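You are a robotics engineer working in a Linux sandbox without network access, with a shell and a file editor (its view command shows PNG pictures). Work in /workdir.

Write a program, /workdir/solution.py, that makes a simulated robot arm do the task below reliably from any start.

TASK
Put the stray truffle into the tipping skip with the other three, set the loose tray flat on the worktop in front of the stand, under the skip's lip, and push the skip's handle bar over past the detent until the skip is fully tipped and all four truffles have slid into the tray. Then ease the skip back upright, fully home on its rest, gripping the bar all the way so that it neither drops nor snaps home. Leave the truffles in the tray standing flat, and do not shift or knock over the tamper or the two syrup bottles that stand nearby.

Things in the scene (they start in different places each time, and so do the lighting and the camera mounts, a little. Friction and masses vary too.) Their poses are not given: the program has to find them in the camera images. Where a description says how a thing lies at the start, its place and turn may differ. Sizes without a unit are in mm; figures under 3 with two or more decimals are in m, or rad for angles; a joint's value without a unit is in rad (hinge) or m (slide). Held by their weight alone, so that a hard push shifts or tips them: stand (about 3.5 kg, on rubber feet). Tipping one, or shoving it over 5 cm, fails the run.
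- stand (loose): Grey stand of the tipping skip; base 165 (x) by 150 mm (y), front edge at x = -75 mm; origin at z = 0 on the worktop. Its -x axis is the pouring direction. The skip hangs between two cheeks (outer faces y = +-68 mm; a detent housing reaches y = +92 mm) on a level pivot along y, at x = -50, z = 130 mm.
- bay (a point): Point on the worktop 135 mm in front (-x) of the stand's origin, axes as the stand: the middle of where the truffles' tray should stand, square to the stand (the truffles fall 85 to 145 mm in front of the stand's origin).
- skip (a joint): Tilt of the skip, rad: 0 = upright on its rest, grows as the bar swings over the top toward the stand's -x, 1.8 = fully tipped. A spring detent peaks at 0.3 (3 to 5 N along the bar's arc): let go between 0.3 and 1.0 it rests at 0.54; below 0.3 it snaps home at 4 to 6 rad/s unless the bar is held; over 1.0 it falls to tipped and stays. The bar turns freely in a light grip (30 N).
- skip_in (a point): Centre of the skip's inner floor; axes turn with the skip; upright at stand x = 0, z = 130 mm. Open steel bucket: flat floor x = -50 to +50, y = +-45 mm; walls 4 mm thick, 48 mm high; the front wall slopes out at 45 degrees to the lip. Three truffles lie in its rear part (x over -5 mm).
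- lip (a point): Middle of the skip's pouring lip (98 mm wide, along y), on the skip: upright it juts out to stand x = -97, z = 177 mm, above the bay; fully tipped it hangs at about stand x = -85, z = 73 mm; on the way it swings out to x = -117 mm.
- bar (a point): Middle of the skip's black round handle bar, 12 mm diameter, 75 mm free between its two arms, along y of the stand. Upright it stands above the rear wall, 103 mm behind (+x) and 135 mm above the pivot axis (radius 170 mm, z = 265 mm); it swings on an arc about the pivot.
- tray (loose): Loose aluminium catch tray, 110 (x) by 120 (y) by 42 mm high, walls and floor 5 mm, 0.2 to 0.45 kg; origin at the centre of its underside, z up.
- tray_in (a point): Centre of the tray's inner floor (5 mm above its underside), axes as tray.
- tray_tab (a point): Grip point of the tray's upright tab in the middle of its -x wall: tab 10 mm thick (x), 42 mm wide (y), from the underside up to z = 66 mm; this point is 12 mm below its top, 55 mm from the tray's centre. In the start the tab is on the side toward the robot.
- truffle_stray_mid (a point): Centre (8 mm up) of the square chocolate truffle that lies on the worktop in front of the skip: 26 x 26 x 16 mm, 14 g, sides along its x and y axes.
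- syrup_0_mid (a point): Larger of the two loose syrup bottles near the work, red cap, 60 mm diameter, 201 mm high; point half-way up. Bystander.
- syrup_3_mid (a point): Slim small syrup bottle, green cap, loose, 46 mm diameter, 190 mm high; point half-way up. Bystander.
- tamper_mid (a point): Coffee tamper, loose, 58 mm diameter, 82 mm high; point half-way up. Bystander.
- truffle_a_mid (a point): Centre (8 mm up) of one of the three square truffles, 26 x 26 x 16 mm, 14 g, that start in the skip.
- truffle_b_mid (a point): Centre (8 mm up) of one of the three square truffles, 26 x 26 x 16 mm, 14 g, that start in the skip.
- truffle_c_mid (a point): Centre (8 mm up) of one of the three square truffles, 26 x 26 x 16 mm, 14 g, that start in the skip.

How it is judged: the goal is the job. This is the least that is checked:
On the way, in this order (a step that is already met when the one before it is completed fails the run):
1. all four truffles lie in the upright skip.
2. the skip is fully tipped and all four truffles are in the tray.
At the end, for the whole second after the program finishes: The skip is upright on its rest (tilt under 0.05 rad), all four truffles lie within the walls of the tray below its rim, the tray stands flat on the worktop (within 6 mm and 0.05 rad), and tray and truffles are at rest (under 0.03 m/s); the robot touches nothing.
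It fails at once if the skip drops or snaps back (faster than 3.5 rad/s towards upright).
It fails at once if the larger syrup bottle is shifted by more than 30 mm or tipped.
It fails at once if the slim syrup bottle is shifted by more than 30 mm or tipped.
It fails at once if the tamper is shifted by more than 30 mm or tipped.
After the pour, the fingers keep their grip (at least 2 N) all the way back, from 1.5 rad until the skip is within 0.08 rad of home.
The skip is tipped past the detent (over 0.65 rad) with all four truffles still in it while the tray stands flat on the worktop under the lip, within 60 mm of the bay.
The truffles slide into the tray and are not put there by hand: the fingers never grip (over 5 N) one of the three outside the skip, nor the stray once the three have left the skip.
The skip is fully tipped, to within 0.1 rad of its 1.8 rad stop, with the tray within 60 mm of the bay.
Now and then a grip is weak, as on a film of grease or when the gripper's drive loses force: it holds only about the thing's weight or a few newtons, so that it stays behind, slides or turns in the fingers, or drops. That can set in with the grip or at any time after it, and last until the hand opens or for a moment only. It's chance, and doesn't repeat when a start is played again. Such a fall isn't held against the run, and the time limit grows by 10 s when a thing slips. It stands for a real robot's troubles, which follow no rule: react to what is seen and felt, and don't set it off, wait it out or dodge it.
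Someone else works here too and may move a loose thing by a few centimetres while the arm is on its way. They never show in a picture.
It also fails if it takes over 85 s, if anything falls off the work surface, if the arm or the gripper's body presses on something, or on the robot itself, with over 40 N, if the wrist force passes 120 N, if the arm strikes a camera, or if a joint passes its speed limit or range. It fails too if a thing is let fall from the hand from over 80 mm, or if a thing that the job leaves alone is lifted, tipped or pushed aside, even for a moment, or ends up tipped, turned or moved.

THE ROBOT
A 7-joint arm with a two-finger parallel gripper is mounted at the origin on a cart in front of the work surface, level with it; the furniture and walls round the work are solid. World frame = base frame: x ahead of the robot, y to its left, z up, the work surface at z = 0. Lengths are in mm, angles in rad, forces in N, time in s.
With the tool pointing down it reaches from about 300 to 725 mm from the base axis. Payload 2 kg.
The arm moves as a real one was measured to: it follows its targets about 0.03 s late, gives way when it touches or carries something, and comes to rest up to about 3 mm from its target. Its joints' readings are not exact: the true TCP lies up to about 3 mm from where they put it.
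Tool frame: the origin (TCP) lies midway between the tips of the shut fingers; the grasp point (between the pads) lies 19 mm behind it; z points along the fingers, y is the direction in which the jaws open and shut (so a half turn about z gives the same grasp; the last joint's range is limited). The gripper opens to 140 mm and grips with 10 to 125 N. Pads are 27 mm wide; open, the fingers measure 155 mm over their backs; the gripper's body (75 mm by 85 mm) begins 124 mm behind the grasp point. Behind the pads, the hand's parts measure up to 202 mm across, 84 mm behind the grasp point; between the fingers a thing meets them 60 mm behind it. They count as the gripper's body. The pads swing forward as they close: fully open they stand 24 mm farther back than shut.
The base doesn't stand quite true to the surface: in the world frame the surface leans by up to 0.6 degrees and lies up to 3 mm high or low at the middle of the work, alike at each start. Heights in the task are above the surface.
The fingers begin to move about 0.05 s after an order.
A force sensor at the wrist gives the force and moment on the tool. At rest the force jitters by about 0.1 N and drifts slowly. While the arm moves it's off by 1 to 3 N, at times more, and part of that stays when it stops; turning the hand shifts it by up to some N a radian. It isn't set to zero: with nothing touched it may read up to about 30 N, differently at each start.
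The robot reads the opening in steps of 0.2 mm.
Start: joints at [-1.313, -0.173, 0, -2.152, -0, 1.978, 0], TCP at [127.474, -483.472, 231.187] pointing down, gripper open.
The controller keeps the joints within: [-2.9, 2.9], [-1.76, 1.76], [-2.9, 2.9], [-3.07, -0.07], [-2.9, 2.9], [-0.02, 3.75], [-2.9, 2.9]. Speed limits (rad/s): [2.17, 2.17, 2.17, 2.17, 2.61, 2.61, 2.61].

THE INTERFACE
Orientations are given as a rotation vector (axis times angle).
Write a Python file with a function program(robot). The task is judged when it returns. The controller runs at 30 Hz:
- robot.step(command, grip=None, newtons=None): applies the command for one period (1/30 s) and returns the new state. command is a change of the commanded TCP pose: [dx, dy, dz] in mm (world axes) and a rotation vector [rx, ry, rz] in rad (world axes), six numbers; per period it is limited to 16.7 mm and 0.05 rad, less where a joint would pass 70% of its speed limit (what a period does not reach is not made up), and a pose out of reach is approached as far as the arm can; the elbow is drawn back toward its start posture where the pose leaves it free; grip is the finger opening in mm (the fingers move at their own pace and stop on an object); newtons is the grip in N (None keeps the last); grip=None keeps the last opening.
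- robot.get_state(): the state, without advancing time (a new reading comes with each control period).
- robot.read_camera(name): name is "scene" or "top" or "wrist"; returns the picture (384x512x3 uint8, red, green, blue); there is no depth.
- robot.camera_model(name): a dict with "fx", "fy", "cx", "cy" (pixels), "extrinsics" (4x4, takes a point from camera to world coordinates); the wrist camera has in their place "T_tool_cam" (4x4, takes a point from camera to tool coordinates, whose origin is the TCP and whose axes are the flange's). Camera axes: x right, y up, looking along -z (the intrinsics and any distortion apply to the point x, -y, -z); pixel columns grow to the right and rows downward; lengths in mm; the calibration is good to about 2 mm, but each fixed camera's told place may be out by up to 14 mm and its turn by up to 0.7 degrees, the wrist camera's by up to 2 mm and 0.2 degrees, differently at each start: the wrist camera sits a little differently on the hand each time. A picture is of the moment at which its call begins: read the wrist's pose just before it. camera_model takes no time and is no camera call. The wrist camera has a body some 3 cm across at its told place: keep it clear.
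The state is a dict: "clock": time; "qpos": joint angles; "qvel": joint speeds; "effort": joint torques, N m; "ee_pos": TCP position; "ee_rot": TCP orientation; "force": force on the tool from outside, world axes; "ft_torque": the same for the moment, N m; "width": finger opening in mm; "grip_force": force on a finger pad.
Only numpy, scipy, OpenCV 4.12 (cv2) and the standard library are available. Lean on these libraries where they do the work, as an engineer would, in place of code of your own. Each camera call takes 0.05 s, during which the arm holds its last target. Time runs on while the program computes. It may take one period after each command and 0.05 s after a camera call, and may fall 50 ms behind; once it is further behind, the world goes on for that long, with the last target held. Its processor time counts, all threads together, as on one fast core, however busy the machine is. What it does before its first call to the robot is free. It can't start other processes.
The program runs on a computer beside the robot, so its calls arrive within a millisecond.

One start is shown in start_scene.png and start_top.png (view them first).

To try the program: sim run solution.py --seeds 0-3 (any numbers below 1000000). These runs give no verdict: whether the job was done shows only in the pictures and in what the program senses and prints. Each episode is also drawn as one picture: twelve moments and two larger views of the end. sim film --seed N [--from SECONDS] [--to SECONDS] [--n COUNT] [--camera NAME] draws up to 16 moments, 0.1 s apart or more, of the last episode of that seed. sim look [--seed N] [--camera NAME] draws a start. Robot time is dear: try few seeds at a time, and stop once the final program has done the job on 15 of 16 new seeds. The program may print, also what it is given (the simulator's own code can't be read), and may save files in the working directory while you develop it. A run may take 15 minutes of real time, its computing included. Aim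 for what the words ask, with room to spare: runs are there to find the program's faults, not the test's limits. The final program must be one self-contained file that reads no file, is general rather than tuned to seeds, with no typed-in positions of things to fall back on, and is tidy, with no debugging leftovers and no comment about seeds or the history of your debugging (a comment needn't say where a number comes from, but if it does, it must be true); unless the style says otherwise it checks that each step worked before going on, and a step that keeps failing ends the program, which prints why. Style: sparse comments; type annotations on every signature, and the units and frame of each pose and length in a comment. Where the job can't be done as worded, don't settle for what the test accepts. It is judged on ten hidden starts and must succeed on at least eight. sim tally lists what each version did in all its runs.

View /workdir/start_scene.png

View /workdir/start_top.png

```bash
cd /workdir; ls -la; sim --help; sim run --help; sim look --help; sim film --help; nproc; python3 -c "import cv2,scipy,sys;print(sys.version)"
```

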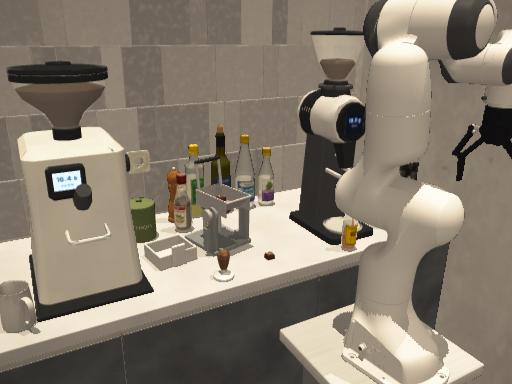

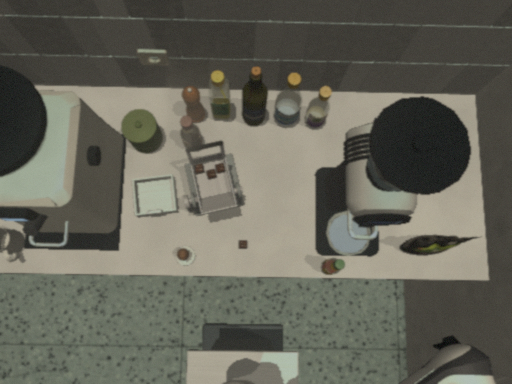

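```text
total 532
drwxr-xr-x  3 agent agent   4096 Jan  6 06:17 .
drwxr-xr-x 23 root  root    4096 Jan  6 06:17 ..
drwxr-xr-x  2 agent agent   4096 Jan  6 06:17 pics
-rw-r--r--  1 agent agent 235756 Jan  1  1970 start_scene.png
-rw-r--r--  1 agent agent 293356 Jan  1  1970 start_top.png
usage: sim [-h] {run,look,film,tally} ...

positional arguments:
  {run,look,film,tally}

options:
  -h, --help            show this help message and exit
usage: sim run [-h] [--seeds SEEDS] [--film] program

positional arguments:
  program

options:
  -h, --help     show this help message and exit
  --seeds SEEDS
  --film
usage: sim look [-h] [--seed SEED] [--camera CAMERA]

options:
  -h, --help       show this help message and exit
  --seed SEED
  --camera CAMERA
usage: sim film [-h] [--seed SEED] [--from START] [--to STOP] [--n N]
                [--camera CAMERA]

options:
  -h, --help       show this help message and exit
  --seed SEED
  --from START
  --to STOP
  --n N
  --camera CAMERA
4
3.13.15 (main, Aug  5 2026, 12:25:43) [GCC 15.3.0]
```

```bash
cd /workdir; for s in 0 1 2 3 4 5 6 7 8 9 10 11; do sim look --seed $s --camera top; done; sim look --seed 0 --camera wrist; sim look --seed 0; ls pics; sim tally
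```

```text
picture: /workdir/pics/look_1.png
picture: /workdir/pics/look_2.png
picture: /workdir/pics/look_3.png
picture: /workdir/pics/look_4.png
picture: /workdir/pics/look_5.png
picture: /workdir/pics/look_6.png
picture: /workdir/pics/look_7.png
picture: /workdir/pics/look_8.png
picture: /workdir/pics/look_9.png
picture: /workdir/pics/look_10.png
picture: /workdir/pics/look_11.png
picture: /workdir/pics/look_12.png
picture: /workdir/pics/look_13.png
picture: /workdir/pics/look_14.png
look_1.png
look_10.png
look_11.png
look_12.png
look_13.png
look_14.png
look_2.png
look_3.png
look_4.png
look_5.png
look_6.png
look_7.png
look_8.png
look_9.png
no runs yet
```

```bash
cd /workdir; cat > mont.py <<'E'
import cv2,sys,numpy as np
def mont(ims,cols,out):
    ims=list(ims)
    while len(ims)%cols: ims.append(np.zeros_like(ims[0]))
    cv2.imwrite(out,np.vstack([np.hstack(ims[i:i+cols]) for i in range(0,len(ims),cols)]))
if __name__=='__main__':
    mont([cv2.imread(f) for f in sys.argv[3:]],int(sys.argv[2]),sys.argv[1])
E
python3 -c "
import cv2;from mont import mont
ims=[cv2.imread(f'pics/look_{i}.png') for i in range(1,13)];print(ims[0].shape)
mont(ims[:6],3,'m1.png');mont(ims[6:],3,'m2.png')"
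```

View /workdir/m1.png

View /workdir/m2.png

View /workdir/pics/look_13.png

```text
(384, 512, 3)
```

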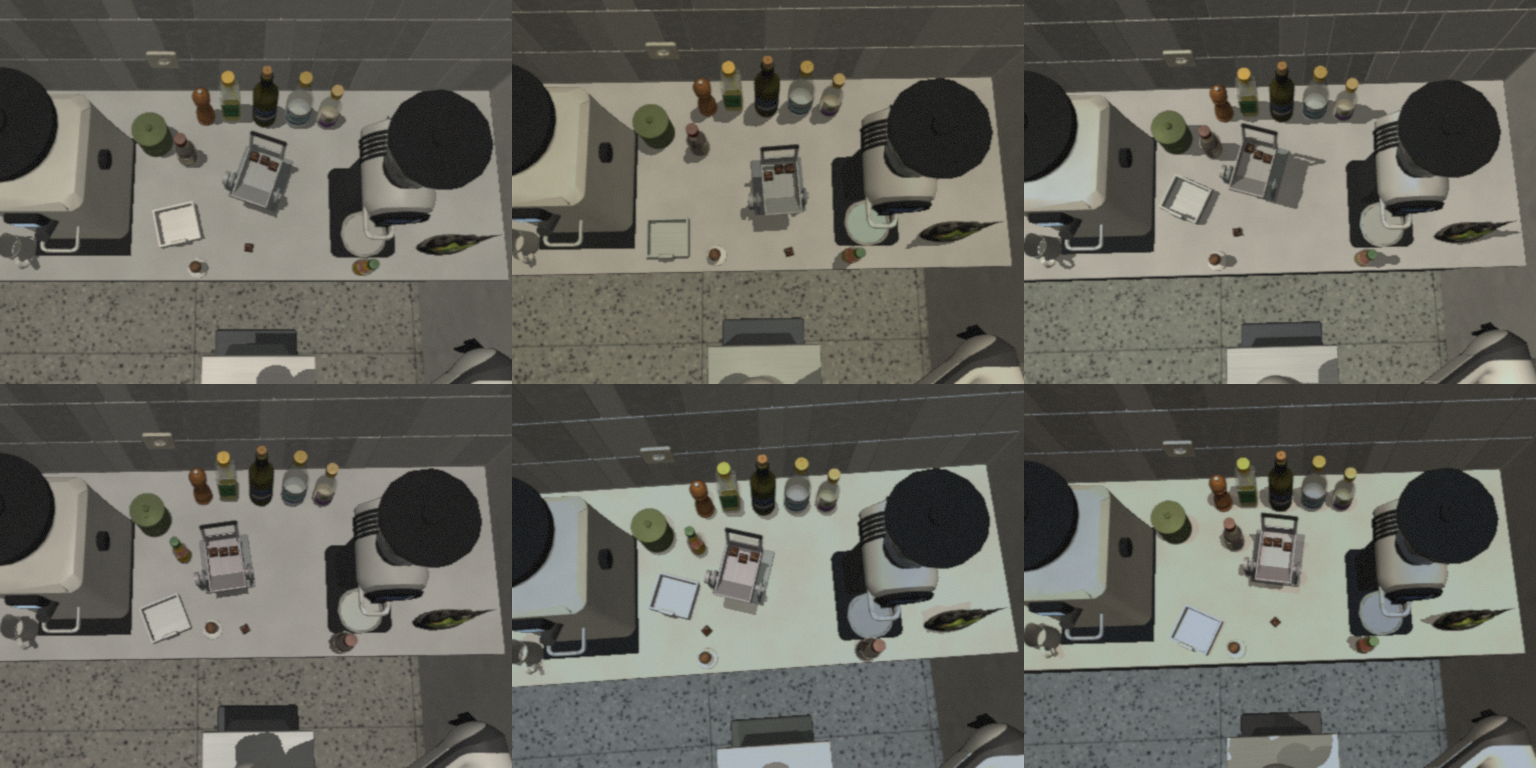

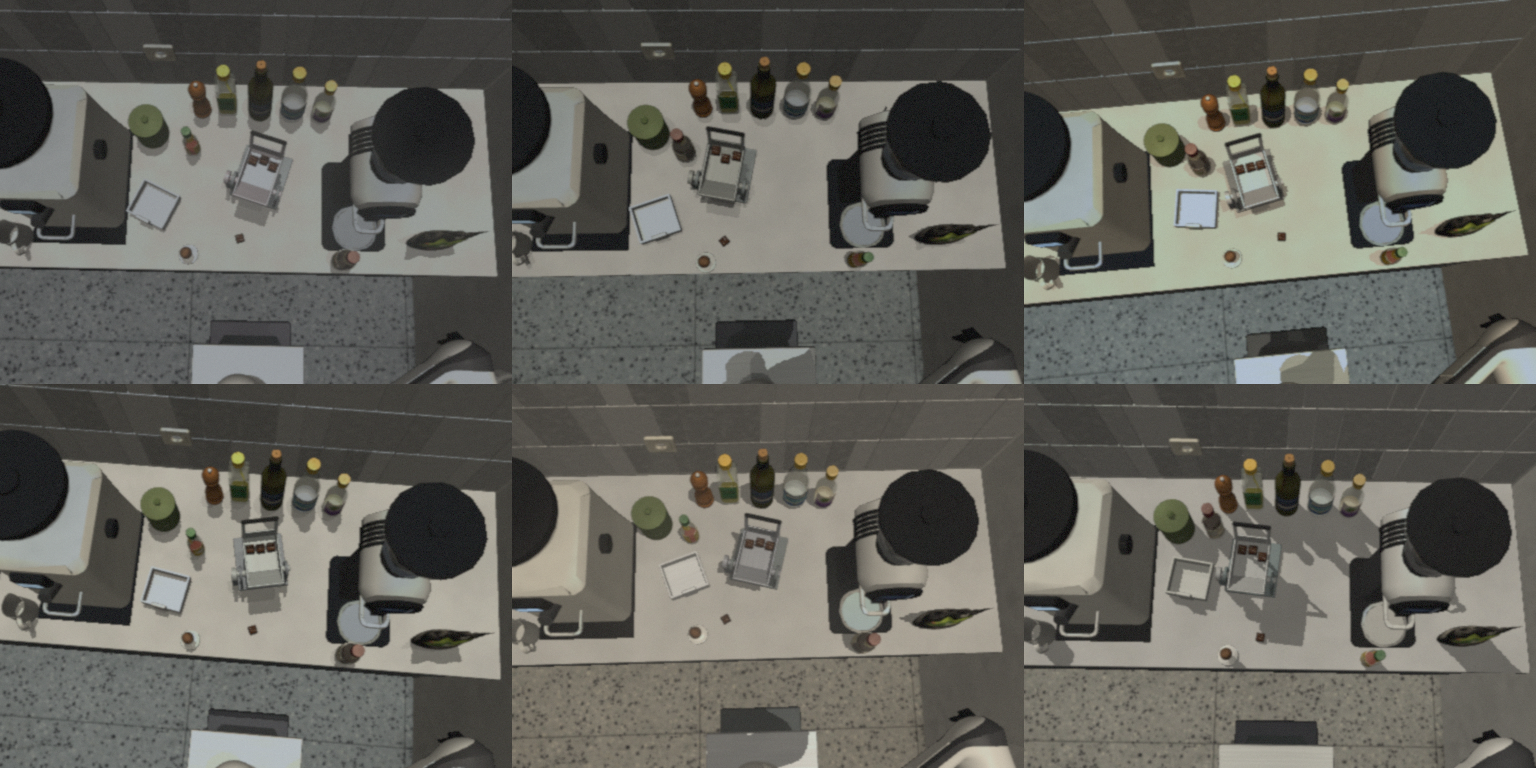

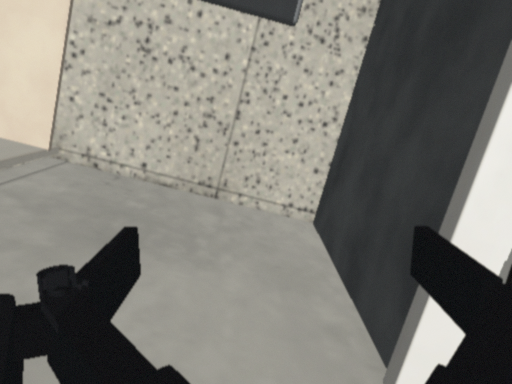

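```bash
cd /workdir; mkdir -p d; cat > p0.py <<'E'
import numpy as np,pickle,time
def program(robot):
    np.set_printoptions(precision=4,suppress=True)
    s=robot.get_state();print(s)
    d={}
    for n in('scene','top','wrist'):
        print(n,robot.camera_model(n)); d[n]=(robot.camera_model(n),robot.read_camera(n))
    pickle.dump(d,open('d/p0.pkl','wb'))
E
sim run p0.py --seeds 0; ls d
```

```text
seed 0: ran (1.45 s)
  peaks (forces smoothed over 0.04 s; joint_speed as a share of its limit): {'wrist_N': 0.05, 'joint_speed': 0.0}
  printed:
    {'clock': 0.0, 'qpos': array([-1.313 , -0.1738,  0.0001, -2.154 , -0.0001,  1.9789,  0.    ]), 'qvel': array([-0.0026, -0.001 , -0.0022, -0.0003,  0.0011,  0.0038,  0.0004]), 'effort': array([  0.2001, -25.9644,   0.0554,  24.7898,   0.6601,   2.8003,
             0.0994]), 'ee_pos': array([ 127.2795, -482.7774,  230.3722]), 'ee_rot': array([-2.488 ,  1.917 ,  0.0017]), 'force': array([  3.5478,   6.8963, -11.5563]), 'ft_torque': array([ 0.2366, -0.011 ,  0.0636]), 'grip_force': 0.0, 'width': 139.938}
    scene {'fx': 442.0244468474215, 'fy': 442.0244468474215, 'cx': 252.53276753747448, 'cy': 187.73468503868753, 'extrinsics': array([[  -0.4976,    0.306 ,   -0.8116, -566.1999],
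           [  -0.867 ,   -0.2037,    0.4548,  603.2972],
           [  -0.0262,    0.93  ,    0.3667,  668.3905],
           [   0.    ,    0.    ,    0.    ,    1.    ]])}
    top {'fx': 493.6706032425033, 'fy': 493.6706032425033, 'cx': 252.78805794442218, 'cy': 191.48128621939853, 'extrinsics': array([[  -0.0102,    0.9812,   -0.1929,  342.3937],
           [  -0.9999,   -0.0101,    0.0014,   15.4229],
           [  -0.0006,    0.1929,    0.9812, 1462.768 ],
           [   0.    ,    0.    ,    0.    ,    1.    ]])}
    wrist {'fx': 409.18502779951456, 'fy': 409.18502779951456, 'cx': 254.52238760083023, 'cy': 194.9384750962257, 'T_tool_cam': array([[   0.0017,   -0.9756,   -0.2195,  -73.8935],
           [  -1.    ,   -0.0017,   -0.0001,   10.1584],
           [  -0.0003,    0.2195,   -0.9756, -223.5978],
           [   0.    ,    0.    ,    0.    ,    1.    ]])}
1 run
p0.pkl
```

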